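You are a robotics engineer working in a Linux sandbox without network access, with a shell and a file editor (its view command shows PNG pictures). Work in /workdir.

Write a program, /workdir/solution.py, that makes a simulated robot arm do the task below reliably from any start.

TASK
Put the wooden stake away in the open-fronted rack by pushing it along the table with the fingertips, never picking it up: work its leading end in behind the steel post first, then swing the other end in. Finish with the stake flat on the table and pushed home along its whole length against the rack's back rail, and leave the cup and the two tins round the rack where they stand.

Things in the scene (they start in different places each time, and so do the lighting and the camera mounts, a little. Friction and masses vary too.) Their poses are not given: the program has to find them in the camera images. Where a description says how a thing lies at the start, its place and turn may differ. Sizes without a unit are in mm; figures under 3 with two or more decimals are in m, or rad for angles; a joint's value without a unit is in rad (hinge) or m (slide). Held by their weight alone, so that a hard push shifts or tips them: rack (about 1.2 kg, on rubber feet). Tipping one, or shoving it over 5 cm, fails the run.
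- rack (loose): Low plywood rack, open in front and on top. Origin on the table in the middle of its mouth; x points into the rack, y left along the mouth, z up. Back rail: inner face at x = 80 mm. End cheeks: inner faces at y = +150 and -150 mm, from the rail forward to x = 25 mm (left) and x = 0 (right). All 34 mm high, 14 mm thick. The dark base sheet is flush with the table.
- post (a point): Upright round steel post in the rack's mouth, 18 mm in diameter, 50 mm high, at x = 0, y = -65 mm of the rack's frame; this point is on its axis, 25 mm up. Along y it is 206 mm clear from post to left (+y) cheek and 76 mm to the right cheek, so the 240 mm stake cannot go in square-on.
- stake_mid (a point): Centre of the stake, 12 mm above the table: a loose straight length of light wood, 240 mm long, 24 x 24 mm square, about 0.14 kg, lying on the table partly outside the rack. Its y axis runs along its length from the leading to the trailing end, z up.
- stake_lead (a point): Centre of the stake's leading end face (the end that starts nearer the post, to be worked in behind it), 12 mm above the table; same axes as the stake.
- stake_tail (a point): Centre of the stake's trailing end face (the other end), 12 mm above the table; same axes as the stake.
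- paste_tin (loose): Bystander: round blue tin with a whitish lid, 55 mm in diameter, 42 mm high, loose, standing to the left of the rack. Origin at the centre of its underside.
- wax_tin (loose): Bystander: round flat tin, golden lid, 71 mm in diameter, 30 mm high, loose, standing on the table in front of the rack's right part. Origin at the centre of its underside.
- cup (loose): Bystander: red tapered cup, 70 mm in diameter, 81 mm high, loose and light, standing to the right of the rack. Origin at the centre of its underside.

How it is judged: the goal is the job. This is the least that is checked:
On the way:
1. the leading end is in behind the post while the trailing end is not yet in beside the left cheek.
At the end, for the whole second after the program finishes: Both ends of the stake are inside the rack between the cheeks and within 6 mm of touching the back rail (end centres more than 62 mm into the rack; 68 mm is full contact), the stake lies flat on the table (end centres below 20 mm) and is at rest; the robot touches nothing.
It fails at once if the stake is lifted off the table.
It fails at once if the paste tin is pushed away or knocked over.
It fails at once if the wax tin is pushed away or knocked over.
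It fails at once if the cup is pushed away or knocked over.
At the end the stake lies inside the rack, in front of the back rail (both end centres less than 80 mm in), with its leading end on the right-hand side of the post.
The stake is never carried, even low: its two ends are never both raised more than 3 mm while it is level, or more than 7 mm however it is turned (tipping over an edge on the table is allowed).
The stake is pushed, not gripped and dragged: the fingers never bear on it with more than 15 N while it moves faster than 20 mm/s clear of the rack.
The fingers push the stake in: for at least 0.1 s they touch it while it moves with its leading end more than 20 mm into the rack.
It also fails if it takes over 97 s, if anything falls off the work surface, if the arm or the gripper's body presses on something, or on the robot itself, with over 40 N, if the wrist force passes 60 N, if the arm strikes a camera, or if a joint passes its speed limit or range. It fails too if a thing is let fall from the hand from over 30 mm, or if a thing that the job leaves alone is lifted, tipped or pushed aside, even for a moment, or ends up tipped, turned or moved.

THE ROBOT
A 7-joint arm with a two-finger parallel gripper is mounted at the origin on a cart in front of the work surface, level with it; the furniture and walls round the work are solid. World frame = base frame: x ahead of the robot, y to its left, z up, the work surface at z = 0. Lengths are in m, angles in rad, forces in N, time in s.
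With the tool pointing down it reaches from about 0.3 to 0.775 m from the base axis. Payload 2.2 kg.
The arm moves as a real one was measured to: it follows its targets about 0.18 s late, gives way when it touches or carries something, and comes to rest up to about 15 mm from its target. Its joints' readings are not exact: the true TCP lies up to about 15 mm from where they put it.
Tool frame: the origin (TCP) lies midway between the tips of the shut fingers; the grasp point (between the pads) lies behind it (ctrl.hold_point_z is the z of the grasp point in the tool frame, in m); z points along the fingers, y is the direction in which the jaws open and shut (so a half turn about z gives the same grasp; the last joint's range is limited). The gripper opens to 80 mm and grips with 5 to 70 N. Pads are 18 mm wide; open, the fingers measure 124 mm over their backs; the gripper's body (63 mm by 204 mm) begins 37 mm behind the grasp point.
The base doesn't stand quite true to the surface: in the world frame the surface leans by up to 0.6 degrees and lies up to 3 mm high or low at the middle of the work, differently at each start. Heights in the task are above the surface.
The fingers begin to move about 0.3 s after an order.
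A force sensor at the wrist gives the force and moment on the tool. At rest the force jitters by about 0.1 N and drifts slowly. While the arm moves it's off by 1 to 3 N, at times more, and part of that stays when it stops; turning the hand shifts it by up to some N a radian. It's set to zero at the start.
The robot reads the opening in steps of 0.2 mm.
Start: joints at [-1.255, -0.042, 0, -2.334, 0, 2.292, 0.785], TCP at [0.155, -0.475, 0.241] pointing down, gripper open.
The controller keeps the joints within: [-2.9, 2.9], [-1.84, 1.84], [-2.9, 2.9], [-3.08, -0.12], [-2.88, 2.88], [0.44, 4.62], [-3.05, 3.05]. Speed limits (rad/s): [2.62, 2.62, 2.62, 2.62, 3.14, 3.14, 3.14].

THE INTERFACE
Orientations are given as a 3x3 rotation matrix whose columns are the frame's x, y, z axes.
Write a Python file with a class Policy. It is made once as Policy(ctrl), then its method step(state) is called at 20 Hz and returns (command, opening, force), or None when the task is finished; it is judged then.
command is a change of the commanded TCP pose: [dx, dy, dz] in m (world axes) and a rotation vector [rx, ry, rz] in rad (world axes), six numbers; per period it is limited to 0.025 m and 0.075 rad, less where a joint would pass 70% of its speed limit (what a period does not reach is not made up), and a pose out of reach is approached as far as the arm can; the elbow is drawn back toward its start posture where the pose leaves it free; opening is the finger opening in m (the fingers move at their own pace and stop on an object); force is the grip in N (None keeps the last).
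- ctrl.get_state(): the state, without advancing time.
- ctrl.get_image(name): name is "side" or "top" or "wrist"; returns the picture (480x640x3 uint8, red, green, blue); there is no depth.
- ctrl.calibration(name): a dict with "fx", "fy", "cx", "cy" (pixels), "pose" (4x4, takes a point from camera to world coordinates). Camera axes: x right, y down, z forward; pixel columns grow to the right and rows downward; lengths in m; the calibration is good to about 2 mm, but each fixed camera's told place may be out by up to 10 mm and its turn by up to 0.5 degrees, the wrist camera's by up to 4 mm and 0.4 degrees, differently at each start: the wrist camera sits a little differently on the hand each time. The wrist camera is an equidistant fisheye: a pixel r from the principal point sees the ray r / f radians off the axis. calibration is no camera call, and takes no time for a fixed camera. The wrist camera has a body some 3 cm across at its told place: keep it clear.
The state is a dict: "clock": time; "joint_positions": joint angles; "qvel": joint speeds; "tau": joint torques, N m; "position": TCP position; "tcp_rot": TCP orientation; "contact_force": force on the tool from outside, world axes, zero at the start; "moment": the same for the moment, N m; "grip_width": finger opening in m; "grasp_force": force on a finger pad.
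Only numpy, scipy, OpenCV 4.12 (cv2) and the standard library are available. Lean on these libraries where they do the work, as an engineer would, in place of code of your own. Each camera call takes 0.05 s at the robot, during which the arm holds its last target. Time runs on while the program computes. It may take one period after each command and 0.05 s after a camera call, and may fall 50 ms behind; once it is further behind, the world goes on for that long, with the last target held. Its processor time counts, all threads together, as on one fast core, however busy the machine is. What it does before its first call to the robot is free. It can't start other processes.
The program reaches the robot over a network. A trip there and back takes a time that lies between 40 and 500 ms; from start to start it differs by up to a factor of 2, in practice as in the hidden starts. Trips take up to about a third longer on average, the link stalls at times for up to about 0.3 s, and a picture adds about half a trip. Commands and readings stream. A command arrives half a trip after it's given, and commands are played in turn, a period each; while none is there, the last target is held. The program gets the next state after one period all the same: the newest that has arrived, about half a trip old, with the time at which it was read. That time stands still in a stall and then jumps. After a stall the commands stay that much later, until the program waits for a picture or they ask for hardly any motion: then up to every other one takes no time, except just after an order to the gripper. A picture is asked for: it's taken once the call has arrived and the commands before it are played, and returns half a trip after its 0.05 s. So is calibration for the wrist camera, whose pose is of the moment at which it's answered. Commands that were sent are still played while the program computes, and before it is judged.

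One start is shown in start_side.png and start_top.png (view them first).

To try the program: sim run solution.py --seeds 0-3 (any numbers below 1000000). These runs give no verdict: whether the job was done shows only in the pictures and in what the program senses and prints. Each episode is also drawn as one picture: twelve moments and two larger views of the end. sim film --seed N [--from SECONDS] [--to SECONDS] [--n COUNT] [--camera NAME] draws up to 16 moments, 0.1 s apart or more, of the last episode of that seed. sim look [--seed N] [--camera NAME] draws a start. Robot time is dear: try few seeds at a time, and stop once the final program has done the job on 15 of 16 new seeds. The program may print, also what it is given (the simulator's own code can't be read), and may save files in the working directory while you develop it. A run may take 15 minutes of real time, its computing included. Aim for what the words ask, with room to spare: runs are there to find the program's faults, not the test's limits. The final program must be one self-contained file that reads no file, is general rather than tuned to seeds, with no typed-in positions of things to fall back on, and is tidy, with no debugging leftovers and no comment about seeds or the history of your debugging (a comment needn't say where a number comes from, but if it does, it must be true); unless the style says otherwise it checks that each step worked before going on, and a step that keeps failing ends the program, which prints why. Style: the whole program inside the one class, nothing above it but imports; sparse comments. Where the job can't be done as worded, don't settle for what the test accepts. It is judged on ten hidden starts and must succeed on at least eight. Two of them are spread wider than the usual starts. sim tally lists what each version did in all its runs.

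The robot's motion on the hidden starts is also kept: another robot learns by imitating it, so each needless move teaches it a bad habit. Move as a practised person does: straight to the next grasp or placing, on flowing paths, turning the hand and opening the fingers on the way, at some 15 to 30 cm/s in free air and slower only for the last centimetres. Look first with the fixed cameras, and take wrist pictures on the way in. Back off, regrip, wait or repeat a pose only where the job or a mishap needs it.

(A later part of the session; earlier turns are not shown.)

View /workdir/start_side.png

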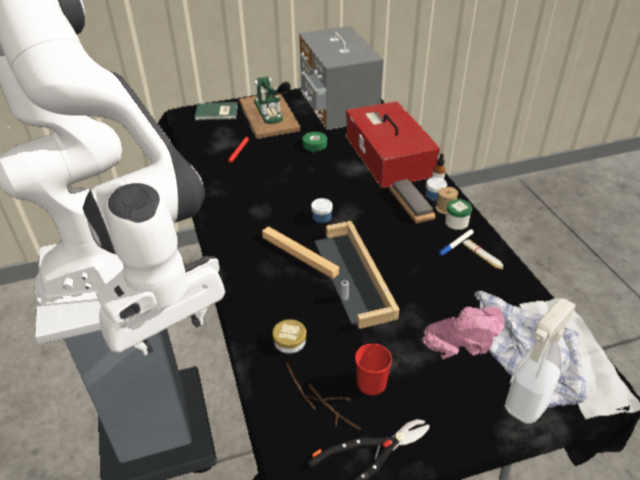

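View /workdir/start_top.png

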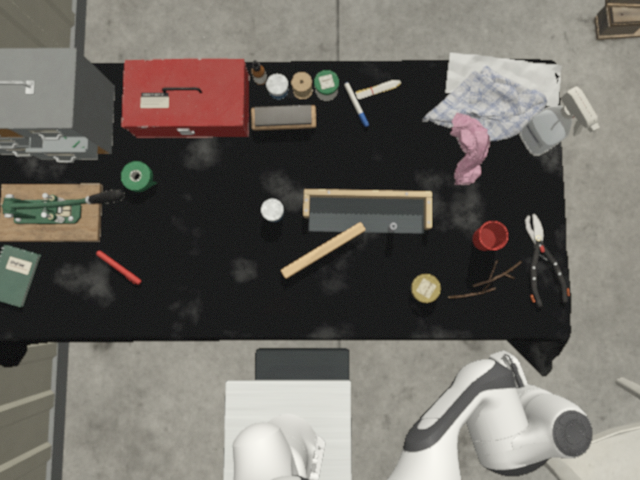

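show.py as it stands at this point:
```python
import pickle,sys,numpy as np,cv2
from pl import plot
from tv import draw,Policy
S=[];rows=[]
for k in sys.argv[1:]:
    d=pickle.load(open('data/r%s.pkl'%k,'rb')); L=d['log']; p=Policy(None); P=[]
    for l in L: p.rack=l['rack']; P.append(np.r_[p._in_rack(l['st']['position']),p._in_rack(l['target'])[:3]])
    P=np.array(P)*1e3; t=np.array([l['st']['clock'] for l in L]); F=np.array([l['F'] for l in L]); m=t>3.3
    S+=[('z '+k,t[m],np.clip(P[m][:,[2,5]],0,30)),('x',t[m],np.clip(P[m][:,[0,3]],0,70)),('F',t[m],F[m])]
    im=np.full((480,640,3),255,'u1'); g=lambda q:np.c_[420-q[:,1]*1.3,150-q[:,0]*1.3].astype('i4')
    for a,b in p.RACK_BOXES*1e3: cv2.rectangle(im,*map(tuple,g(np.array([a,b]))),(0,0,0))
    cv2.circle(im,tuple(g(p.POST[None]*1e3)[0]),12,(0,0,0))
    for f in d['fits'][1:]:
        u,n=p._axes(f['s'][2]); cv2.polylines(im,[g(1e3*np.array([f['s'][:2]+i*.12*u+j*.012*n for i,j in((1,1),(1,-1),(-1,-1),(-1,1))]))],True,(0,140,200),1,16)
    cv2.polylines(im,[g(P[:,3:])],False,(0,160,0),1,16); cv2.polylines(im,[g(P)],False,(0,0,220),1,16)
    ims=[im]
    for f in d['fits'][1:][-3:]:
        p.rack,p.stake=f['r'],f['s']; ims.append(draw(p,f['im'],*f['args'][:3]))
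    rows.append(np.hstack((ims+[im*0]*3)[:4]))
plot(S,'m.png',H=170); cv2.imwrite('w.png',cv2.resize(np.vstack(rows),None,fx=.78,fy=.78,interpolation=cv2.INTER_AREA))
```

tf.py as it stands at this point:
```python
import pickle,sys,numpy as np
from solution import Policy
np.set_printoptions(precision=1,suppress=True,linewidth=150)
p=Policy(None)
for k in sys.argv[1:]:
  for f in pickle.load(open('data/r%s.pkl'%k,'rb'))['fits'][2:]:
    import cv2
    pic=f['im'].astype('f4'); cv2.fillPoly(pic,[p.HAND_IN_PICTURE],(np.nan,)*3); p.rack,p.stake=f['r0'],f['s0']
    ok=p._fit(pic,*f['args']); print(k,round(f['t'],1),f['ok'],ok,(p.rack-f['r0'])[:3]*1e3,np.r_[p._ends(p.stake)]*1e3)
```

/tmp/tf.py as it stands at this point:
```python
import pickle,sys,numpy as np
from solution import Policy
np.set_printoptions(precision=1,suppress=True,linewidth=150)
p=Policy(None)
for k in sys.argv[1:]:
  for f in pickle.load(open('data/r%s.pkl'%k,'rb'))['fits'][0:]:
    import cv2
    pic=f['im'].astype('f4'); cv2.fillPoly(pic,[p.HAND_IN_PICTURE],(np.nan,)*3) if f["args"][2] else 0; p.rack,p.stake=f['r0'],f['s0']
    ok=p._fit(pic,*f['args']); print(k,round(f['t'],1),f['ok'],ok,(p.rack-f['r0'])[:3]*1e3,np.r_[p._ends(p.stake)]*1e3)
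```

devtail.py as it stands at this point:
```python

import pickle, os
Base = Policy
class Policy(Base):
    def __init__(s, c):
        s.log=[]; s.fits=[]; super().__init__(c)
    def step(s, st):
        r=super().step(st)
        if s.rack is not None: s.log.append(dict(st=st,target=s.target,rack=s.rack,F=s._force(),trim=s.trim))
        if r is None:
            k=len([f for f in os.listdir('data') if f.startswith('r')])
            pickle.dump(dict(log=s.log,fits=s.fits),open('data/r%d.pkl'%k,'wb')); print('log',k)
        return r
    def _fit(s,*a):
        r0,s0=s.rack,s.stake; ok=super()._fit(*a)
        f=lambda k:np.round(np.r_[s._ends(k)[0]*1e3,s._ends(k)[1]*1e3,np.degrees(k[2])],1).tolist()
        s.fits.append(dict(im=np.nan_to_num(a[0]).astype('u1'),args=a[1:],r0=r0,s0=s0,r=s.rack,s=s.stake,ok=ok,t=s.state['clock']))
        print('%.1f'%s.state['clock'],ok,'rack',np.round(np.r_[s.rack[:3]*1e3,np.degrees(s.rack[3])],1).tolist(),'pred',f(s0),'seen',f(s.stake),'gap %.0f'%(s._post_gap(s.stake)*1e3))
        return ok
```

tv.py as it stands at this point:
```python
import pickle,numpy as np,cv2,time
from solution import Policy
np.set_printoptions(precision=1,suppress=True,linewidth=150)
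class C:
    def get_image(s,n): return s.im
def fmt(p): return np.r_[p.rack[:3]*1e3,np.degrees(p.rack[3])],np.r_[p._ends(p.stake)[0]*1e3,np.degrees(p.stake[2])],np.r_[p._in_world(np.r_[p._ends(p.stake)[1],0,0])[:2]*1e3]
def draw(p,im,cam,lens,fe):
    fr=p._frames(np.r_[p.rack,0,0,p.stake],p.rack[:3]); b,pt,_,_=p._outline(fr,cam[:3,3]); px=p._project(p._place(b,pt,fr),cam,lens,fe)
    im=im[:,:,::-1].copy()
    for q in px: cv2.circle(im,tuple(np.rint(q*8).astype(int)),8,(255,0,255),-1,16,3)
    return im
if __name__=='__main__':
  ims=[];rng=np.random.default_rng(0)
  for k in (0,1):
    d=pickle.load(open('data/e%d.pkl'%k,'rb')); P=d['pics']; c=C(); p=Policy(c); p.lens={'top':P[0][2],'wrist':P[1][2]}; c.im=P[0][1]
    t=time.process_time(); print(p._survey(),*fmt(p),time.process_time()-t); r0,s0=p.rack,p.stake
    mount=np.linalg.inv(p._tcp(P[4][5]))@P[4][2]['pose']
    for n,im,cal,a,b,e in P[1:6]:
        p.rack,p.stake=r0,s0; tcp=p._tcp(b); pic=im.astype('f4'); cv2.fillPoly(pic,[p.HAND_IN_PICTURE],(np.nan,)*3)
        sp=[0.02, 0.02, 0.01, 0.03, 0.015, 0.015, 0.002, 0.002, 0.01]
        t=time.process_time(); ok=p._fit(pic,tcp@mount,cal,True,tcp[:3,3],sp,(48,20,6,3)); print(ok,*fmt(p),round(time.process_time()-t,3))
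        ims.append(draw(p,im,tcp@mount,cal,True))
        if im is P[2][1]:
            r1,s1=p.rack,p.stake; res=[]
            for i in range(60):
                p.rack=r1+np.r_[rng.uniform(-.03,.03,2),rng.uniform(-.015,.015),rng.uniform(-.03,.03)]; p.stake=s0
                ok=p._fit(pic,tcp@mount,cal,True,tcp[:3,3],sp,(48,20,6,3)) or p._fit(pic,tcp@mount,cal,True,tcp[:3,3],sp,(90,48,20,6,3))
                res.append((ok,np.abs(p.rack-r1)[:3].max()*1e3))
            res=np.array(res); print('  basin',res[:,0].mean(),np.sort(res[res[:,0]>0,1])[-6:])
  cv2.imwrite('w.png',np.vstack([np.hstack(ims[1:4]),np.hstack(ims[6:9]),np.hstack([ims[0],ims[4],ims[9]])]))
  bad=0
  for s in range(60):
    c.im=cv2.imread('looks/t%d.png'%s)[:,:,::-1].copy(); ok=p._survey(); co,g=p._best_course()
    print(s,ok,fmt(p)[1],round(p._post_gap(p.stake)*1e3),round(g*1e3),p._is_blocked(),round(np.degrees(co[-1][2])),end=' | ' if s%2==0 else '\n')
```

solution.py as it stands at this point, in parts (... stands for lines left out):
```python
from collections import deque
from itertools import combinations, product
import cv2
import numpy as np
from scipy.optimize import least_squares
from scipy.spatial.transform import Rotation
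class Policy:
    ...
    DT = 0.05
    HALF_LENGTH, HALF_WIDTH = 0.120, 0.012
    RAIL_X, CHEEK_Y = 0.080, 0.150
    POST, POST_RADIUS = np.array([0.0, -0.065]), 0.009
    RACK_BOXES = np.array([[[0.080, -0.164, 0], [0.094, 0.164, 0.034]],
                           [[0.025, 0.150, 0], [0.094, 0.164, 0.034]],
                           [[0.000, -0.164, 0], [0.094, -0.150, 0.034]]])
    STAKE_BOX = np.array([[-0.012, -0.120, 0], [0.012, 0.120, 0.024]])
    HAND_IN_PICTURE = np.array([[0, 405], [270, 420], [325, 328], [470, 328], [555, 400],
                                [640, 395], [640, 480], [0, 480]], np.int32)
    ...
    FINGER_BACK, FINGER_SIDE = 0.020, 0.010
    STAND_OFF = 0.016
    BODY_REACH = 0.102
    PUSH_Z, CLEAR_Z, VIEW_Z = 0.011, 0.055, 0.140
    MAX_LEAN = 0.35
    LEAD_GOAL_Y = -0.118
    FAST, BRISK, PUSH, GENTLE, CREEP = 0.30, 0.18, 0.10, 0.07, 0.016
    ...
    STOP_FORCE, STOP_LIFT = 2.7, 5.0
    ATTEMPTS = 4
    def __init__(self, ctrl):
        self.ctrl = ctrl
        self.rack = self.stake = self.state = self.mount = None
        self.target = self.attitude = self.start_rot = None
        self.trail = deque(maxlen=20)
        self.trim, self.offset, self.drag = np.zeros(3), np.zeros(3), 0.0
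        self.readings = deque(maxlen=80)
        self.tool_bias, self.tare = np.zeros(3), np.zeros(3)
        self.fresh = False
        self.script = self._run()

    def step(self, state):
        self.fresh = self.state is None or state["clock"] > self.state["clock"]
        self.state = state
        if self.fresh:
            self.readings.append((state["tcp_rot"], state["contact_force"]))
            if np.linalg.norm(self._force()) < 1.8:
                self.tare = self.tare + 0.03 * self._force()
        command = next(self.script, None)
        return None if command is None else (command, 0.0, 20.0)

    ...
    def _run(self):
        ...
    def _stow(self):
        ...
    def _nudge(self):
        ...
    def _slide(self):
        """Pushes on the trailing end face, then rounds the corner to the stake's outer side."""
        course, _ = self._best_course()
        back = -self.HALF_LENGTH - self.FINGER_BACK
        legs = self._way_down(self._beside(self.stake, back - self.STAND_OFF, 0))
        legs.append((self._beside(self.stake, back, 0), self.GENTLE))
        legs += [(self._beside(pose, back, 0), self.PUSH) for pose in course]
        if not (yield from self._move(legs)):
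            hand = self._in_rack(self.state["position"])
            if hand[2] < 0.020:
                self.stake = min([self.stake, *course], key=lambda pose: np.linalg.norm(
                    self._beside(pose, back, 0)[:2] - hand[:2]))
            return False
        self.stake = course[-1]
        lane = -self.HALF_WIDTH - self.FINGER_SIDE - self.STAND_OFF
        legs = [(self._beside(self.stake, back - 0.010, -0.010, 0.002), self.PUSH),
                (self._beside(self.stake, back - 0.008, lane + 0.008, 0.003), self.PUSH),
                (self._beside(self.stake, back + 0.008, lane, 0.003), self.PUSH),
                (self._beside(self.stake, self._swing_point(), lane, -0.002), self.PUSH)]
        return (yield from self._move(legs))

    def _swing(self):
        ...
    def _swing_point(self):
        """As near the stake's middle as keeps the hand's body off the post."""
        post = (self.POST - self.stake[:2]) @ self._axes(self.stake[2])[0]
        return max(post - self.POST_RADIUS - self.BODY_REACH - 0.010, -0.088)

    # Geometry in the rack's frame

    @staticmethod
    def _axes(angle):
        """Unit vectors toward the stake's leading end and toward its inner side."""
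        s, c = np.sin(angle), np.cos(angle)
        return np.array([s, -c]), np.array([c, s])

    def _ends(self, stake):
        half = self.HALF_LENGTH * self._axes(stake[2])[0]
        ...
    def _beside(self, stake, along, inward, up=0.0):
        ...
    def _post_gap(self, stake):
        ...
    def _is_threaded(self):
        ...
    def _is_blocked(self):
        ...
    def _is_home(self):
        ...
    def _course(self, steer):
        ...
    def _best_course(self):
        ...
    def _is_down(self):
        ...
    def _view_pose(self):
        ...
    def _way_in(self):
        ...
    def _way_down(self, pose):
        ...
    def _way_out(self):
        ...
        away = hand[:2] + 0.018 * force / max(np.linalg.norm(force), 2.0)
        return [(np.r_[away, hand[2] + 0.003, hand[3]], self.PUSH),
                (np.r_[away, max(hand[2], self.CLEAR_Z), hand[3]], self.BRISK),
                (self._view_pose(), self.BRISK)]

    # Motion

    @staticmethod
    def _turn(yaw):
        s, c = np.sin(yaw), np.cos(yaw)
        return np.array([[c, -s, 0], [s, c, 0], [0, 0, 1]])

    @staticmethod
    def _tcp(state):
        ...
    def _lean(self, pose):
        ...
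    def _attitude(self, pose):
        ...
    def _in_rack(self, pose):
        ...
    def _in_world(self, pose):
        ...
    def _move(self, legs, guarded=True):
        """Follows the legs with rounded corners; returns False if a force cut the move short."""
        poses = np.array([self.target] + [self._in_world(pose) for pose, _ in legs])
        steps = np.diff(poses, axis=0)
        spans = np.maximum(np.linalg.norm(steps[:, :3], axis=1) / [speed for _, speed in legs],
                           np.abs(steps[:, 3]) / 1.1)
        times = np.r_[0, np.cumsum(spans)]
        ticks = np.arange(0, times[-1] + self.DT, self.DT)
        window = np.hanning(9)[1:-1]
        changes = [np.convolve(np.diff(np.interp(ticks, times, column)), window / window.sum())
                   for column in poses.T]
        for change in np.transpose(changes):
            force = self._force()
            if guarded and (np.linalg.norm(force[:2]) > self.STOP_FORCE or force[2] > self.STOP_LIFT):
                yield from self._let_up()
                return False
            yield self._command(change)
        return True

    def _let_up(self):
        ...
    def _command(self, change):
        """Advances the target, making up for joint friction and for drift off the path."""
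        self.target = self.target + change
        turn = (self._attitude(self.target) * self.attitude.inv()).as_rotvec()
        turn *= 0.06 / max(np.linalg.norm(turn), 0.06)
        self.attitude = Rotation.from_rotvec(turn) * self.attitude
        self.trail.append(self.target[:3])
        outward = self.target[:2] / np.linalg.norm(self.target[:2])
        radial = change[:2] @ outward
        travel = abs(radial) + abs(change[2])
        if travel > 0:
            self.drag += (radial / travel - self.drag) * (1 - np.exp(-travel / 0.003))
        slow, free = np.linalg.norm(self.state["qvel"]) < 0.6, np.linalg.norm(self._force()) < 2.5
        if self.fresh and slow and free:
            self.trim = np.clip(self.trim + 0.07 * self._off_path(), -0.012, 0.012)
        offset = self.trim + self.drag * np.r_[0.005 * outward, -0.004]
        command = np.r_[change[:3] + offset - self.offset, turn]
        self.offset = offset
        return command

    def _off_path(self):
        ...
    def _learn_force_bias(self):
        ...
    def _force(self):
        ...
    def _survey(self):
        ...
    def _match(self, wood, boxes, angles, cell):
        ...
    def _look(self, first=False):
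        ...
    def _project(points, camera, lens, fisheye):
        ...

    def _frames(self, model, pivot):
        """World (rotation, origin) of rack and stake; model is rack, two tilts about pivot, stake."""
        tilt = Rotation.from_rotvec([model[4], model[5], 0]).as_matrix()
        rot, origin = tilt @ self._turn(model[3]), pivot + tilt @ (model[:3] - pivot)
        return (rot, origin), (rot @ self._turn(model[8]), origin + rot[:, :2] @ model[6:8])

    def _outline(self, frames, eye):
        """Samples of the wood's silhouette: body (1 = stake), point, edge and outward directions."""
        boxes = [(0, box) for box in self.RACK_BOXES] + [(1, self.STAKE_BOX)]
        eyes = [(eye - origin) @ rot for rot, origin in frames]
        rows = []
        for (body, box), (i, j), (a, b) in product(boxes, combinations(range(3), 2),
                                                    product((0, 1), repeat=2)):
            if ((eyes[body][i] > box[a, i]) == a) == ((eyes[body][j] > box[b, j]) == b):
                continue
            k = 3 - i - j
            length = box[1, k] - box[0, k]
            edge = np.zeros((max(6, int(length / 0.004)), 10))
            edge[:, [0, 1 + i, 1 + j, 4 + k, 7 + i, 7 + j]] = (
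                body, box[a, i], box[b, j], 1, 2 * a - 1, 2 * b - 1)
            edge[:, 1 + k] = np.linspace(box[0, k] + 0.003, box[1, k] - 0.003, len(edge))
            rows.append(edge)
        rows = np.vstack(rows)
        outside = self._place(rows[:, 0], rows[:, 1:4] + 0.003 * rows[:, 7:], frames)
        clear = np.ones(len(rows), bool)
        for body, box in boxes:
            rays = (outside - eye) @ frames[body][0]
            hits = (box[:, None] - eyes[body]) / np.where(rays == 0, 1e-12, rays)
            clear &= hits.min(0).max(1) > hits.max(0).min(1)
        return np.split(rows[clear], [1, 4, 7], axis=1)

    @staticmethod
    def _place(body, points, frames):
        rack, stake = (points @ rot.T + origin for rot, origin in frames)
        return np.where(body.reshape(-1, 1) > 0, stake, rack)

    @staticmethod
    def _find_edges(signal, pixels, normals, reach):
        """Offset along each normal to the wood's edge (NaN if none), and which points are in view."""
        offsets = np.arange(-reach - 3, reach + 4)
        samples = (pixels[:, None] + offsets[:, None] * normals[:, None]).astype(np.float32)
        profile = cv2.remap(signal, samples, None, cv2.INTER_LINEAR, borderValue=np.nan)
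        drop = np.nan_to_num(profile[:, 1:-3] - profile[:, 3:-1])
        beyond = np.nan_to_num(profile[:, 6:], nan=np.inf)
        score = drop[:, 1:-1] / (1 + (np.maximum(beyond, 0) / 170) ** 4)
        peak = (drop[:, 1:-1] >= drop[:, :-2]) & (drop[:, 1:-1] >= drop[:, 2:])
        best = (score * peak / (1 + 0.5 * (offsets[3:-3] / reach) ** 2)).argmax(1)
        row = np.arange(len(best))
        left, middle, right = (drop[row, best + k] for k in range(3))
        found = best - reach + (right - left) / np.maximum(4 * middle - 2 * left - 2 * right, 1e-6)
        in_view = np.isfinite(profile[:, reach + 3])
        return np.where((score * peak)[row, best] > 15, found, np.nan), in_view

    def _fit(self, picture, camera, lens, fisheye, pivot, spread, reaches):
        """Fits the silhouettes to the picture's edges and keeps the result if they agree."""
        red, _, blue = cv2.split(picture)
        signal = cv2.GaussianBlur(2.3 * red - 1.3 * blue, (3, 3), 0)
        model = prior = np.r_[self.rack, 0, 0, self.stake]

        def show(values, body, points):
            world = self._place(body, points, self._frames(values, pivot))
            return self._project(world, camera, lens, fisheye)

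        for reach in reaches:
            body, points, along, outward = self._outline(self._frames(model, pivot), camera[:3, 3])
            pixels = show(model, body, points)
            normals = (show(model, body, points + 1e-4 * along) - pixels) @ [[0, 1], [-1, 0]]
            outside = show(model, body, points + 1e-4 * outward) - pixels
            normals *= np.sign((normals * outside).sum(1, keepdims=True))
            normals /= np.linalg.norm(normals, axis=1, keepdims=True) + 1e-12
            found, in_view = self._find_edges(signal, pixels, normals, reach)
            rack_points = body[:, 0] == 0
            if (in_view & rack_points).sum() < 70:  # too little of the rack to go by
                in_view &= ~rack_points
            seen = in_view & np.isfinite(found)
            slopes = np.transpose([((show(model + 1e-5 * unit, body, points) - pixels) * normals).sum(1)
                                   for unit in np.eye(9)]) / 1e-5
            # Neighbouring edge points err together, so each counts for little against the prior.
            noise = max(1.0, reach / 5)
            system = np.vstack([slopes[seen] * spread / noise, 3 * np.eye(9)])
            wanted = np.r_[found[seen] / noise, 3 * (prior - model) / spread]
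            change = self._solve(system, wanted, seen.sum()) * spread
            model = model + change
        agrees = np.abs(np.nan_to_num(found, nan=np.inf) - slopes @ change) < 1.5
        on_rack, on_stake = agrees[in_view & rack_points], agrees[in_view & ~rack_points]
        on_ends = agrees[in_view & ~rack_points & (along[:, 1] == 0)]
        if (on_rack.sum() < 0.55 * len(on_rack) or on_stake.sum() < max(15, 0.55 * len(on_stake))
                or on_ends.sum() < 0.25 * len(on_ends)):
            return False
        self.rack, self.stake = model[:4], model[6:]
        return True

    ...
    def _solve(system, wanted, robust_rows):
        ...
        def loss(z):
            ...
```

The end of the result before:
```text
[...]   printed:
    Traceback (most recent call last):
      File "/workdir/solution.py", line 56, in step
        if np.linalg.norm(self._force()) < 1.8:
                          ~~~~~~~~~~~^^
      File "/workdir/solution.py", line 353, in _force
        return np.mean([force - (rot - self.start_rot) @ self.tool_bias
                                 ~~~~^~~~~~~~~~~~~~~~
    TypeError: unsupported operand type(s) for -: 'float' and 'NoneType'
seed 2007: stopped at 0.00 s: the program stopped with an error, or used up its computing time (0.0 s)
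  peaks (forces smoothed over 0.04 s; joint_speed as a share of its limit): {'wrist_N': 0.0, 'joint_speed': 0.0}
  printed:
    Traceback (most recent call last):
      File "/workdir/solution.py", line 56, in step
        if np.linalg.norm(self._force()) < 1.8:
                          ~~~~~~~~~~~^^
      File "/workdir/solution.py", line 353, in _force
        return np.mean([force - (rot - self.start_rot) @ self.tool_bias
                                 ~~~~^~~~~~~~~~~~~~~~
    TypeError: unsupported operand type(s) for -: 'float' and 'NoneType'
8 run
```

```bash
cd /workdir; python3 - <<'E'
s=open('solution.py').read()
def rep(a,b,n=1):
    global s
    assert s.count(a)==n,a
    s=s.replace(a,b)
rep('''            if np.linalg.norm(self._force()) < 1.8:
                self.tare = self.tare + 0.03 * self._force()
''','')
rep('''        slow, free = np.linalg.norm(self.state["qvel"]) < 0.6, np.linalg.norm(self._force()) < 2.5
        if self.fresh and slow and free:
            self.trim = np.clip(self.trim + 0.07 * self._off_path(), -0.012, 0.012)
''','''        force = self._force()
        if self.fresh and np.linalg.norm(force) < 2.0:
            self.tare = self.tare + 0.03 * force
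            if np.linalg.norm(self.state["qvel"]) < 0.6:
                self.trim = np.clip(self.trim + 0.07 * self._off_path(), -0.012, 0.012)
''')
rep("self.state = self.mount = None","self.state = self.mount = self.lens = None")
open('solution.py','w').write(s)
E
sim run solution.py --seeds 2000 | tee o.txt; grep -q "is home," o.txt && sim run solution.py --seeds 2001-2007
```

```text
seed 2000: ran (13.95 s)
  peaks (forces smoothed over 0.04 s; joint_speed as a share of its limit): {'wrist_N': 6.48, 'joint_speed': 0.24}
  printed:
    The stake is home, its ends 67.9 and 68.5 mm into the rack.
seed 2000 drawn, picture: /workdir/pics/film_41_2000.png
1 run
seed 2001: ran (14.69 s)
  peaks (forces smoothed over 0.04 s; joint_speed as a share of its limit): {'wrist_N': 6.97, 'joint_speed': 0.24}
  printed:
    The stake is home, its ends 68.0 and 67.9 mm into the rack.
seed 2002: ran (14.28 s)
  peaks (forces smoothed over 0.04 s; joint_speed as a share of its limit): {'wrist_N': 5.42, 'joint_speed': 0.25}
  printed:
    The stake is home, its ends 68.0 and 67.9 mm into the rack.
seed 2003: ran (13.8 s)
  peaks (forces smoothed over 0.04 s; joint_speed as a share of its limit): {'wrist_N': 5.21, 'joint_speed': 0.23}
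  printed:
    The stake is home, its ends 68.2 and 68.3 mm into the rack.
seed 2004: ran (14.22 s)
  peaks (forces smoothed over 0.04 s; joint_speed as a share of its limit): {'wrist_N': 6.4, 'joint_speed': 0.23}
  printed:
    The stake is home, its ends 67.8 and 67.9 mm into the rack.
seed 2005: ran (13.91 s)
  peaks (forces smoothed over 0.04 s; joint_speed as a share of its limit): {'wrist_N': 5.38, 'joint_speed': 0.23}
  printed:
    The stake is home, its ends 67.7 and 68.0 mm into the rack.
seed 2006: ran (14.69 s)
  peaks (forces smoothed over 0.04 s; joint_speed as a share of its limit): {'wrist_N': 7.6, 'joint_speed': 0.23}
  printed:
    The stake is home, its ends 67.8 and 68.0 mm into the rack.
seed 2007: ran (16.2 s)
  peaks (forces smoothed over 0.04 s; joint_speed as a share of its limit): {'wrist_N': 4.08, 'joint_speed': 0.23}
  printed:
    The stake is home, its ends 67.9 and 68.2 mm into the rack.
seed 2001 drawn, picture: /workdir/pics/film_48_2001.png
seed 2002 drawn, picture: /workdir/pics/film_48_2002.png
seed 2003 drawn, picture: /workdir/pics/film_48_2003.png
seed 2004 drawn, picture: /workdir/pics/film_48_2004.png
seed 2005 drawn, picture: /workdir/pics/film_48_2005.png
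seed 2006 drawn, picture: /workdir/pics/film_48_2006.png
seed 2007 drawn, picture: /workdir/pics/film_48_2007.png
7 run
```

View /workdir/pics/film_48_2006.png

```bash
cd /workdir; sim run solution.py --seeds 2008-2015; sim tally | tail -3
```

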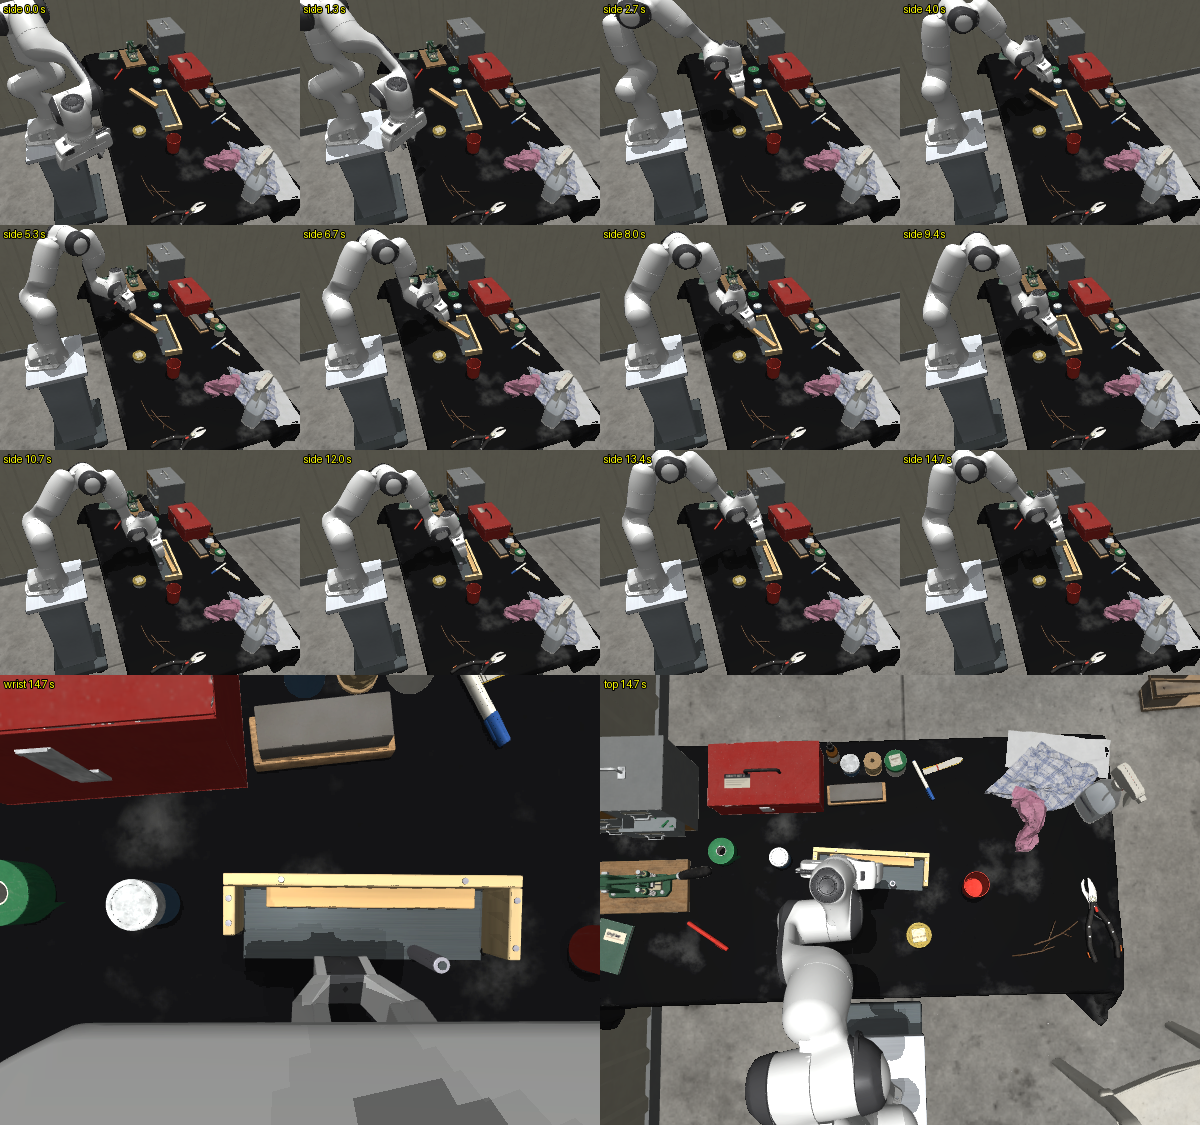

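```text
seed 2008: ran (14.55 s)
  peaks (forces smoothed over 0.04 s; joint_speed as a share of its limit): {'wrist_N': 5.7, 'joint_speed': 0.23}
  printed:
    The stake is home, its ends 67.9 and 67.9 mm into the rack.
seed 2009: ran (13.99 s)
  peaks (forces smoothed over 0.04 s; joint_speed as a share of its limit): {'wrist_N': 5.71, 'joint_speed': 0.23}
  printed:
    The stake is home, its ends 67.9 and 67.9 mm into the rack.
seed 2010: ran (5.04 s)
  peaks (forces smoothed over 0.04 s; joint_speed as a share of its limit): {'wrist_N': 1.91, 'joint_speed': 0.23}
  printed:
    Stopped: the wrist camera does not show the rack and the stake.
seed 2011: ran (15.92 s)
  peaks (forces smoothed over 0.04 s; joint_speed as a share of its limit): {'wrist_N': 5.65, 'joint_speed': 0.24}
  printed:
    Looking again: the swing was stopped short of the rail.
    The stake is home, its ends 67.8 and 67.9 mm into the rack.
seed 2012: ran (13.97 s)
  peaks (forces smoothed over 0.04 s; joint_speed as a share of its limit): {'wrist_N': 7.13, 'joint_speed': 0.23}
  printed:
    The stake is home, its ends 67.8 and 67.9 mm into the rack.
seed 2013: ran (14.06 s)
  peaks (forces smoothed over 0.04 s; joint_speed as a share of its limit): {'wrist_N': 4.43, 'joint_speed': 0.22}
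  printed:
    The stake is home, its ends 68.0 and 68.1 mm into the rack.
seed 2014: ran (13.74 s)
  peaks (forces smoothed over 0.04 s; joint_speed as a share of its limit): {'wrist_N': 5.65, 'joint_speed': 0.23}
  printed:
    The stake is home, its ends 68.3 and 68.2 mm into the rack.
seed 2015: ran (14.0 s)
  peaks (forces smoothed over 0.04 s; joint_speed as a share of its limit): {'wrist_N': 6.4, 'joint_speed': 0.23}
  printed:
    The stake is home, its ends 68.1 and 68.2 mm into the rack.
seed 2008 drawn, picture: /workdir/pics/film_56_2008.png
seed 2009 drawn, picture: /workdir/pics/film_56_2009.png
seed 2010 drawn, picture: /workdir/pics/film_56_2010.png
seed 2011 drawn, picture: /workdir/pics/film_56_2011.png
seed 2012 drawn, picture: /workdir/pics/film_56_2012.png
seed 2013 drawn, picture: /workdir/pics/film_56_2013.png
seed 2014 drawn, picture: /workdir/pics/film_56_2014.png
seed 2015 drawn, picture: /workdir/pics/film_56_2015.png
8 run
version 12, dev.py: 3 runs, on seeds 18,35,1003; peak wrist force 5 N, highest fall 0 mm, largest shift of a thing to be left alone 0 mm
version 13, solution.py: 8 runs, on seeds 2000-2007; peak wrist force 0 N, highest fall 0 mm, largest shift of a thing to be left alone 0 mm
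version 14, solution.py as it stands: 16 runs, on seeds 2000-2015; peak wrist force 8 N, highest fall 0 mm, largest shift of a thing to be left alone 0 mm
```

```bash
cd /workdir; cp solution.py v14.py; cat solution.py devtail.py > dev.py; sim run dev.py --seeds 2010;  sim run dev.py --seeds 2011; python3 show.py 21; python3 - <<'E'
s=open('solution.py').read()
open('/tmp/solution.py','w').write(s.replace("        if (on_rack.sum() <","        print('   ',on_rack.sum(),len(on_rack),on_stake.sum(),len(on_stake),on_ends.sum(),len(on_ends),((model-prior)*1e3).round(1),end=' ')\n        if (on_rack.sum() <"))
import pickle,cv2,numpy as np
from tv import *
d=pickle.load(open('data/r20.pkl','rb')); p=Policy(None); o=[]
for f in d['fits']:
    p.rack,p.stake=f['r'],f['s']; o.append(draw(p,f['im'],*f['args'][:3]))
cv2.imwrite('w.png',np.hstack(o))
E
python3 /tmp/tf.py 20
```

View /workdir/w.png

View /workdir/m.png

```text
seed 2010: ran (5.04 s)
  peaks (forces smoothed over 0.04 s; joint_speed as a share of its limit): {'wrist_N': 1.91, 'joint_speed': 0.23}
  printed:
    0.0 True rack [581.7, -27.4, 0.2, -7.0] pred [30.7, 26.7, -120.3, 213.2, 39.0] seen [28.8, 28.7, -121.5, 215.8, 38.8] gap 60
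    3.2 False rack [581.7, -27.4, 0.2, -7.0] pred [28.8, 28.7, -121.5, 215.8, 38.8] seen [28.8, 28.7, -121.5, 215.8, 38.8] gap 60
    3.6 False rack [581.7, -27.4, 0.2, -7.0] pred [28.8, 28.7, -121.5, 215.8, 38.8] seen [28.8, 28.7, -121.5, 215.8, 38.8] gap 60
    Stopped: the wrist camera does not show the rack and the stake.
    log 20
seed 2010 drawn, picture: /workdir/pics/film_57_2010.png
1 run
seed 2011: ran (15.97 s, 0.05 s of it while the program computed)
  peaks (forces smoothed over 0.04 s; joint_speed as a share of its limit): {'wrist_N': 5.46, 'joint_speed': 0.24}
  printed:
    0.0 True rack [629.7, -212.1, 0.2, -6.6] pred [22.8, 25.9, -128.3, 212.4, 39.0] seen [23.5, 24.8, -128.3, 210.7, 39.2] gap 54
    2.7 True rack [637.3, -214.4, 3.2, -7.4] pred [23.5, 24.8, -128.3, 210.7, 39.2] seen [23.3, 22.9, -128.8, 208.6, 39.3] gap 53
    7.7 False rack [637.3, -214.4, 3.2, -7.4] pred [69.4, -118.8, -43.3, 93.1, 28.0] seen [69.4, -118.8, -43.3, 93.1, 28.0] gap 15
    7.7 False rack [637.3, -214.4, 3.2, -7.4] pred [50.7, -83.5, -62.1, 128.4, 28.0] seen [50.7, -83.5, -62.1, 128.4, 28.0] gap 15
    7.7 True rack [636.9, -214.5, 2.3, -7.4] pred [88.2, -154.1, -24.5, 57.8, 28.0] seen [73.8, -162.3, -37.7, 50.2, 27.7] gap -1
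    Looking again: the swing was stopped short of the rail.
    9.6 True rack [639.0, -232.4, 4.0, -5.6] pred [73.8, -162.3, -37.1, 50.5, 27.5] seen [69.3, -144.4, -40.8, 68.8, 27.3] gap 4
    14.4 True rack [638.1, -231.1, 5.6, -5.4] pred [68.0, -149.4, 68.0, 90.6, 0.0] seen [67.8, -146.6, 67.9, 93.4, -0.0] gap 47
    The stake is home, its ends 67.8 and 67.9 mm into the rack.
    log 21
seed 2011 drawn, picture: /workdir/pics/film_58_2011.png
1 run
    285 301 144 144 24 24 [  1.7   0.6   0.2 -17.3   0.   -0.1  -1.5   2.2  -3.9] 20 0.0 True True [1.7 0.6 0.2] [  28.8   28.7 -121.5  215.8]
    86 172 85 144 18 24 [ 16.  -15.    2.1 -13.9  -7.1   3.5  -0.4   0.2   4.5] 20 3.2 False False [0. 0. 0.] [  28.8   28.7 -121.5  215.8]
    88 180 86 144 16 24 [ 15.1 -14.7   2.2 -14.8  -4.2   1.6  -0.1   0.2   3.2] 20 3.6 False False [0. 0. 0.] [  28.8   28.7 -121.5  215.8]
```

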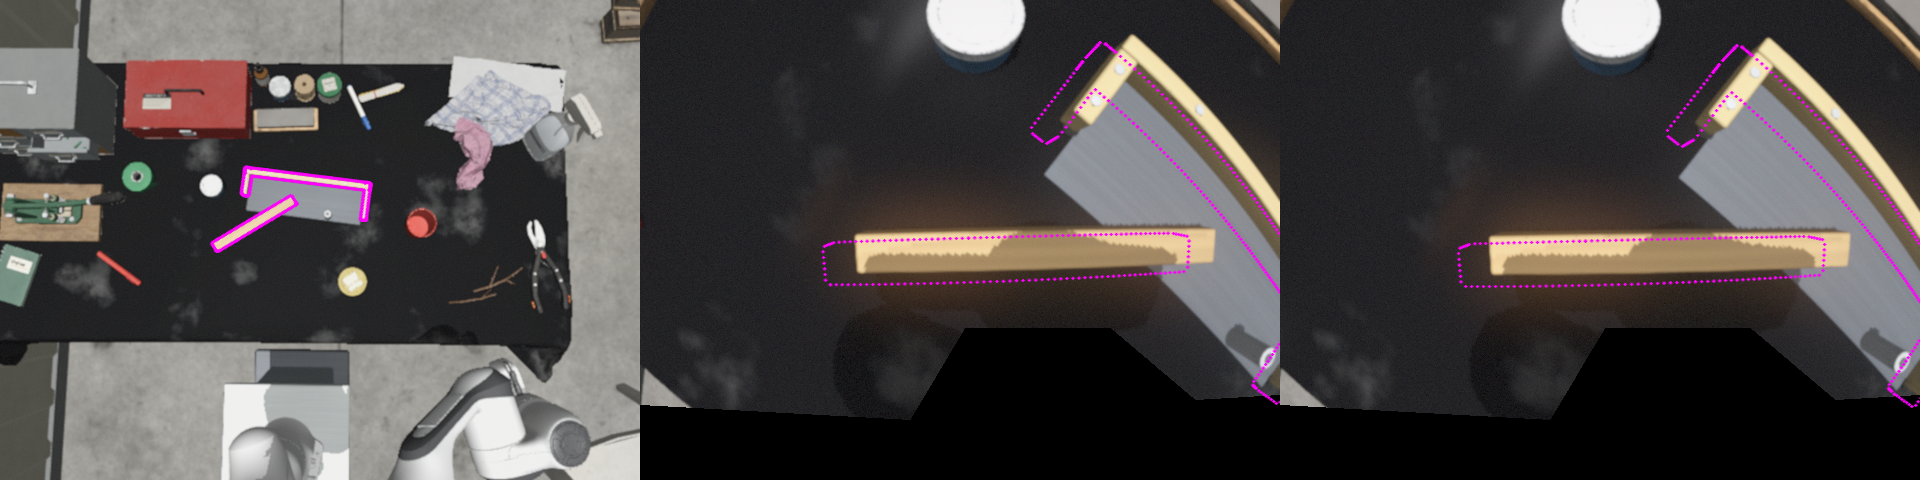

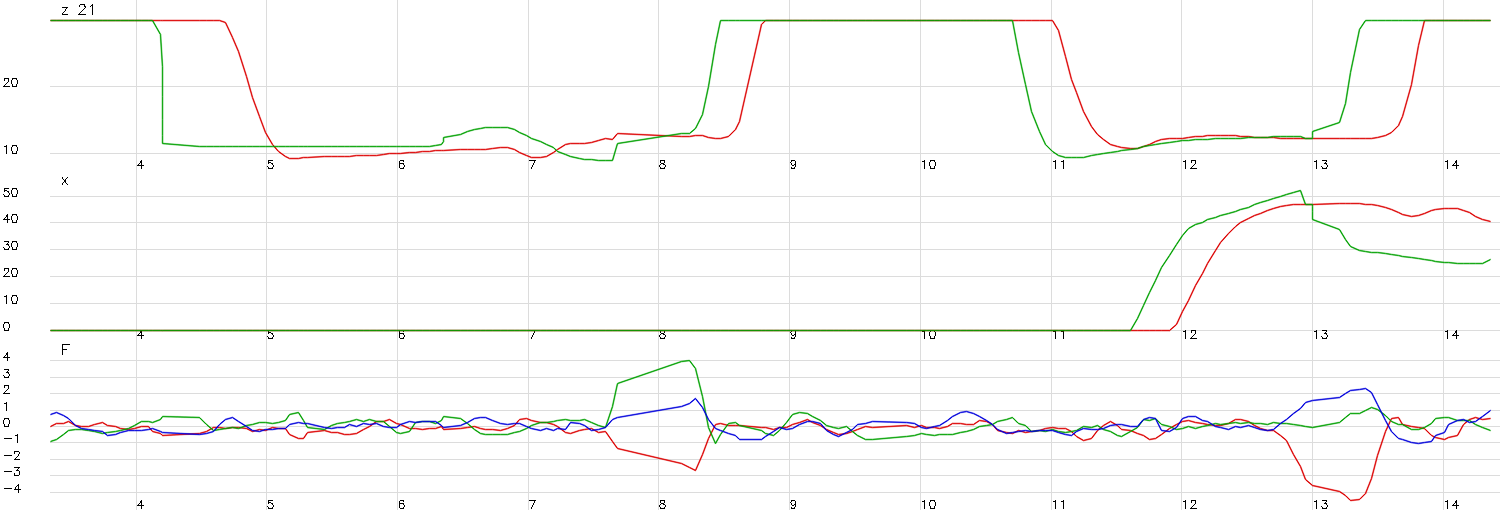

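```bash
cd /workdir; python3 show.py 21; python3 - <<'E'
import pickle,numpy as np,cv2
from tv import *
d=pickle.load(open('data/r21.pkl','rb')); p=Policy(None); p.rack=d['fits'][1]['r']; s=d['fits'][2]['s0']; u,n=p._axes(s[2]); tail=p._ends(s)[1]
for l in d['log']:
    st=l['st']
    if 5.9<st['clock']<7.8:
        a=p._in_rack(st['position'])[:2]-tail; b=p._in_rack(l['target'])[:2]-tail
        print(round(st['clock'],2),np.array([a@u,a@n,b@u,b@n])*1e3,l['F'],l['trim']*1e3,round(np.degrees(np.arctan2(st['tcp_rot'][1,0],st['tcp_rot'][0,0])-p.rack[3])))
E
sim film --seed 2011 --from 6.0 --to 7.65 --n 12 --camera wrist
```

View /workdir/w.png

```text
5.94 [-82.1  -9.2 -29.2  -0.6] [ 0.5  0.  -0. ] [ 2.8 -0.  -1.3] 37
5.99 [-77.   -8.3 -25.3  -0.3] [ 0.2 -0.4 -0.1] [ 2.8 -0.  -1.2] 36
6.03 [-73.7  -7.7 -22.4  -0.1] [ 0.1 -0.4  0.1] [ 2.9  0.  -1.1] 36
6.09 [-67.   -6.5 -20.8  -0. ] [-0.1 -0.3  0.3] [ 2.9  0.  -1.1] 35
6.14 [-62.2  -5.6 -20.1  -0. ] [-0.1  0.2  0.2] [ 3.   0.1 -1. ] 34
6.19 [-57.3  -4.8 -20.   -0. ] [-0.2  0.3  0.3] [ 3.   0.1 -0.9] 34
6.24 [-52.5  -4.  -20.1  -0.1] [-0.1  0.3  0.3] [ 3.1  0.1 -0.9] 33
6.29 [-47.8  -3.3 -20.7  -0.7] [-0.1  0.2  0.3] [ 3.1  0.2 -0.8] 32
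6.33 [-43.8  -2.8 -22.   -2. ] [-0.   0.4  0.1] [ 3.2  0.2 -0.8] 32
6.35 [-42.2  -2.6 -24.   -4.3] [-0.2  0.6 -0.1] [ 3.2  0.2 -0.8] 31
6.35 [-42.2  -2.6 -26.1  -7.5] [-0.2  0.6 -0.1] [ 3.2  0.2 -0.8] 31
6.48 [-30.1  -1.4 -27.9 -11.5] [-0.1  0.5  0. ] [ 3.3  0.2 -0.7] 30
6.53 [-26.4  -1.1 -28.7 -15.9] [-0.   0.2  0.2] [ 3.3  0.2 -0.7] 29
6.59 [-23.2  -0.8 -28.6 -20.5] [ 0.  -0.2  0.5] [ 3.3  0.3 -0.7] 29
6.63 [-21.7  -0.5 -27.5 -25. ] [-0.2 -0.4  0.6] [ 3.4  0.3 -0.6] 29
6.67 [-20.8  -0.3 -25.4 -28.8] [-0.2 -0.5  0.5] [ 3.4  0.3 -0.6] 29
6.72 [-20.6  -0.2 -22.3 -32. ] [-0.2 -0.5  0.4] [ 3.4  0.3 -0.6] 28
6.79 [-21.    0.1 -18.3 -34.4] [-0.2 -0.5  0.2] [ 3.4  0.3 -0.6] 28
6.84 [-21.5   0.3 -13.9 -36.1] [-0.2 -0.5  0.1] [ 3.4  0.3 -0.6] 28
6.89 [-22.3  -0.1  -9.1 -37.2] [ 0.1 -0.4  0.2] [ 3.4  0.3 -0.5] 28
6.93 [-23.2  -1.1  -4.3 -37.8] [ 0.4 -0.3  0.2] [ 3.4  0.3 -0.5] 28
6.98 [-24.6  -3.1   0.7 -38. ] [ 0.5 -0.1 -0. ] [ 3.4  0.2 -0.3] 28
7.03 [-26.   -5.1   5.6 -38. ] [ 0.4  0.  -0.1] [ 3.4  0.1 -0.1] 28
7.09 [-27.5  -9.   10.6 -38. ] [ 0.3  0.3 -0.3] [3.4 0.1 0.1] 28
7.14 [-27.7 -12.4  15.6 -38. ] [ 0.2  0.2 -0.1] [3.4 0.1 0.3] 28
7.19 [-26.8 -15.7  20.5 -38. ] [ 0.1  0.3 -0.3] [3.4 0.2 0.5] 28
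7.22 [-25.7 -17.9  25.5 -38. ] [-0.   0.3 -0.1] [3.4 0.4 0.7] 28
7.28 [-22.4 -21.1  30.1 -38. ] [-0.4  0.4 -0.2] [3.2 0.8 0.9] 28
7.33 [-19.1 -23.   33.9 -38. ] [-0.4  0.4  0.2] [2.7 1.1 1. ] 28
7.39 [-13.4 -26.7  36.6 -38. ] [-0.3  0.4  0.2] [2.1 1.1 1.2] 27
7.43 [ -9.6 -29.   38.2 -38. ] [-0.2  0.5  0.1] [1.5 1.1 1.4] 27
7.48 [ -4.7 -31.8  38.8 -38. ] [-0.1  0.3 -0.3] [1.2 1.  1.5] 27
7.54 [  1.1 -34.4  38.9 -38. ] [-0.4  0.1 -0.2] [0.9 0.9 1.5] 27
7.59 [  6.1 -35.9  38.9 -38. ] [-0.3 -0.1 -0.1] [0.8 0.8 1.5] 27
7.64 [  9.3 -36.8  38.9 -38. ] [-0.9  1.2  0.4] [0.7 0.8 1.5] 27
7.68 [ 11.1 -36.9  25.  -37.5] [-1.4  2.6  0.5] [0.7 0.8 1.5] 27
picture: /workdir/pics/part_1_2011.png
```

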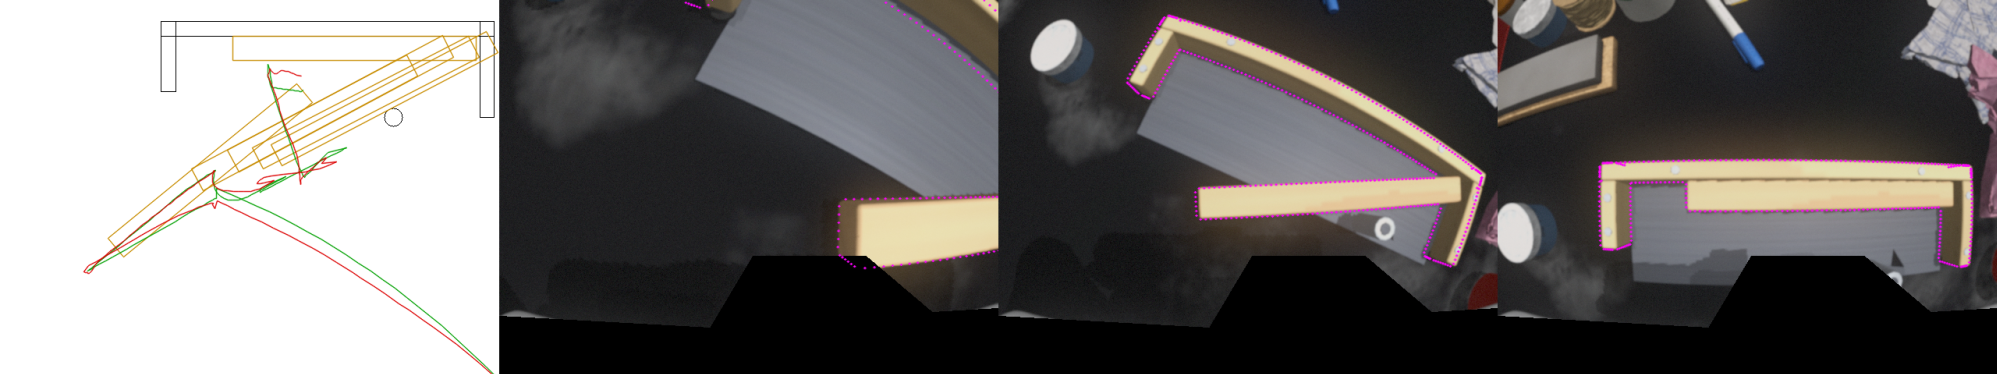

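```bash
cd /workdir; python3 - <<'E'
s=open('solution.py').read()
def rep(a,b,n=1):
    global s
    assert s.count(a)==n,a
    s=s.replace(a,b)
rep('''        legs = [(self._beside(self.stake, back - 0.010, -0.010, 0.002), self.PUSH),
                (self._beside(self.stake, back - 0.008, lane + 0.008, 0.003), self.PUSH),
                (self._beside(self.stake, back + 0.008, lane, 0.003), self.PUSH),
''','''        legs = [(self._beside(self.stake, back - 0.012, -0.012, 0.002), self.PUSH),
                (self._beside(self.stake, back - 0.013, lane - 0.002, 0.003), self.PUSH),
                (self._beside(self.stake, back + 0.002, lane - 0.012, 0.003), self.PUSH),
''')
a=s.index("    def _outline("); b=s.index("    @staticmethod\n    def _place")
s=s[:a]+'''    def _outline(self, frames, eye):
        """Samples of the wood's visible edges: body (1 = stake), point, directions, crease flag.

        These are the silhouettes and, since side faces can be as dark as the table, the
        creases round the top faces.
        """
        boxes = [(0, box) for box in self.RACK_BOXES] + [(1, self.STAKE_BOX)]
        eyes = [(eye - origin) @ rot for rot, origin in frames]
        rows = []
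        for (body, box), (i, j), (a, b) in product(boxes, combinations(range(3), 2),
                                                    product((0, 1), repeat=2)):
            faces_seen = int((eyes[body][i] > box[a, i]) == a) + int((eyes[body][j] > box[b, j]) == b)
            crease = faces_seen == 2 and j == 2
            if faces_seen != 1 and not crease:
                continue
            k = 3 - i - j
            edge = np.zeros((max(6, int((box[1, k] - box[0, k]) / 0.004)), 11))
            edge[:, [0, 1 + i, 1 + j, 4 + k, 10]] = body, box[a, i], box[b, j], 1, crease
            edge[:, 1 + k] = np.linspace(box[0, k] + 0.003, box[1, k] - 0.003, len(edge))
            edge[:, [7 + i, 7 + j]] = 2 * a - 1, -1 if crease else 2 * b - 1
            rows.append(edge)
        rows = np.vstack(rows)
        outside = self._place(rows[:, 0], rows[:, 1:4] + 0.003 * rows[:, 7:10], frames)
        clear = np.ones(len(rows), bool)
        for body, box in boxes:
            rays = (outside - eye) @ frames[body][0]
            hits = (box[:, None] - eyes[body]) / np.where(rays == 0, 1e-12, rays)
            enter, leave = hits.min(0).max(1), hits.max(0).min(1)
            clear &= (enter > leave) | ((enter > 1) & (rows[:, 10] > 0))
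        rows = rows[clear]
        return rows[:, 0], rows[:, 1:4], rows[:, 4:7], rows[:, 7:10], rows[:, 10] > 0

'''+s[b:]
rep("def _find_edges(signal, pixels, normals, reach):","def _find_edges(signal, pixels, normals, crease, reach):")
rep("np.nan_to_num(profile[:, 6:], nan=np.inf)","np.nan_to_num(profile[:, 6:] * np.where(crease, 0.6, 1)[:, None], nan=np.inf)")
rep("body, points, along, outward = self._outline(self._frames(model, pivot), camera[:3, 3])","frames = self._frames(model, pivot)\n            body, points, along, outward, crease = self._outline(frames, camera[:3, 3])")
rep("self._find_edges(signal, pixels, normals, reach)","self._find_edges(signal, pixels, normals, crease, reach)")
rep('''            rack_points = body[:, 0] == 0
            if (in_view & rack_points).sum() < 70:  # too little of the rack to go by
                in_view &= ~rack_points
''','''            if (in_view & ~crease & (body == 0)).sum() < 70:  # too little of the rack to go by
                in_view &= body == 1
''')
a=s.index("        on_rack, on_stake ="); b=s.index("        self.rack, self.stake = model[:4]")
s=s[:a]+'''        rack, stake = in_view & (body == 0), in_view & (body == 1)
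        checks = (rack, 0.55), (stake, 0.55), (stake & (along[:, 1] == 0), 0.25)
        if agrees[stake].sum() < 15 or any(
                agrees[part].sum() < share * (part & ~crease).sum() for part, share in checks):
            return False
'''+s[b:]
open('solution.py','w').write(s)
E
sed -i 's/b,pt,_,_=p._outline(fr,cam\[:3,3\])/b,pt=p._outline(fr,cam[:3,3])[:2]/' tv.py
cat > bench.py <<'E'
import pickle,numpy as np,cv2,sys,time,types
from multiprocessing import Pool
np.set_printoptions(precision=2,suppress=True,linewidth=170)
src=open('solution.py').read().replace("        checks = (rack","        self.q=[agrees[m].sum()/max((m&~crease).sum(),1) if m.any() else np.nan for m in (rack,stake)]\n        checks = (rack")
for a in sys.argv[1:]:
    x,y=a.split('=>'); assert x in src; src=src.replace(x,y)
M={}; exec(src,M); P=M['Policy']
def job(k):
    rng=np.random.default_rng(k); out=[]; p=P(None)
    for i,f in enumerate(pickle.load(open('data/r%d.pkl'%k,'rb'))['fits']):
        if (k==11 and i>1) or (k==13 and i>2) or (k==21 and i in(2,3)): continue
        pic=f['im'].astype('f4'); A=list(f['args'])
        if i: cv2.fillPoly(pic,[p.HAND_IN_PICTURE],(np.nan,)*3)
        low=i and A[3][2]<.06
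        if i>1 and not low: A[4]=[.02,.02,.01,.05,.015,.015,.02,.02,.15]
        p.rack,p.stake=f['r0'],f['s0']; t=time.process_time(); ok=p._fit(pic,*A); t=time.process_time()-t; q=p.q; r1,s1=p.rack,p.stake
        dev=np.abs(np.r_[p._ends(s1)]-np.r_[p._ends(f['s'])]).max()*1e3 if f['ok'] else 0; bad=lost=0
        if i:
          for j in range(5):
            p.rack=r1+rng.uniform(-1,1,4)*([.025,.025,.012,.03] if i==1 else [.001,.001,.002,.002] if low else [.008,.008,.004,.02]); p.stake=s1+(0 if i==1 else rng.uniform(-1,1,3)*[.006,.008,.03])
            o=p._fit(pic,*A[:5],(48,20,6,3)) or p._fit(pic,*A[:5],(90,48,20,6,3)); lost+=not o
            bad+=o and max(np.abs(p.rack-r1)[:3].max(),np.abs(p.stake-s1)[:2].max())>.004
        out.append([k,i,low,ok,*q,dev,(r1[2]-f['r'][2])*1e3*f['ok'],lost,bad,t])
    return out
O=np.array(sum(Pool(4).map(job,range(22)),[]),float)
print(len(O),'ok',O[:,3].sum(),'minq',np.nanmin(O[:,4:6],0),'dev max/mean',O[:,6].max().round(1),O[:,6].mean().round(2),'dz',O[:,7].min().round(1),O[:,7].max().round(1),'lost',O[:,8].sum(),'bad',O[:,9].sum(),'t',O[:,10].max())
print(O[(O[:,3]==0)|(np.fmin(O[:,4],O[:,5])<.8)|(O[:,6]>2.5)|(O[:,8]+O[:,9]>0)|(O[:,0]==20)])
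E
export OMP_NUM_THREADS=1; python3 bench.py; python3 bench.py "seen = in_view & np.isfinite(found)=>seen = in_view & np.isfinite(found) & (~crease | (reach<10))"
```

```text
105 ok 103.0 minq [0.97 0.4 ] dev max/mean 25.2 0.89 dz -2.6 5.1 lost 0.0 bad 11.0 t 0.03142480799999997
[[ 1.    2.    1.    1.     nan  1.28  3.23  0.01  0.    0.    0.02]
 [ 7.    3.    0.    1.    1.4   1.    0.72  4.78  0.    1.    0.02]
 [10.    5.    0.    0.    1.44  0.4   7.41 -2.62  0.    5.    0.02]
 [13.    2.    0.    0.    1.35  0.92 25.18 -0.68  0.    5.    0.02]
 [20.    0.    0.    1.    1.11  1.4   0.9  -0.04  0.    0.    0.01]
 [20.    1.    0.    1.    0.98  1.02  0.    0.    0.    0.    0.02]
 [20.    2.    0.    1.    0.97  1.04  0.    0.    0.    0.    0.03]
 [21.    4.    1.    1.     nan  1.18  3.85  0.74  0.    0.    0.02]]
105 ok 105.0 minq [0.96 0.84] dev max/mean 3.7 0.59 dz -1.6 5.0 lost 0.0 bad 0.0 t 0.031771437999999985
[[ 1.    2.    1.    1.     nan  1.28  3.23  0.01  0.    0.    0.02]
 [20.    0.    0.    1.    1.11  1.4   0.9  -0.04  0.    0.    0.01]
 [20.    1.    0.    1.    0.98  1.02  0.    0.    0.    0.    0.02]
 [20.    2.    0.    1.    0.96  1.04  0.    0.    0.    0.    0.03]
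 [21.    4.    1.    1.     nan  1.2   3.69  0.7   0.    0.    0.02]]
```

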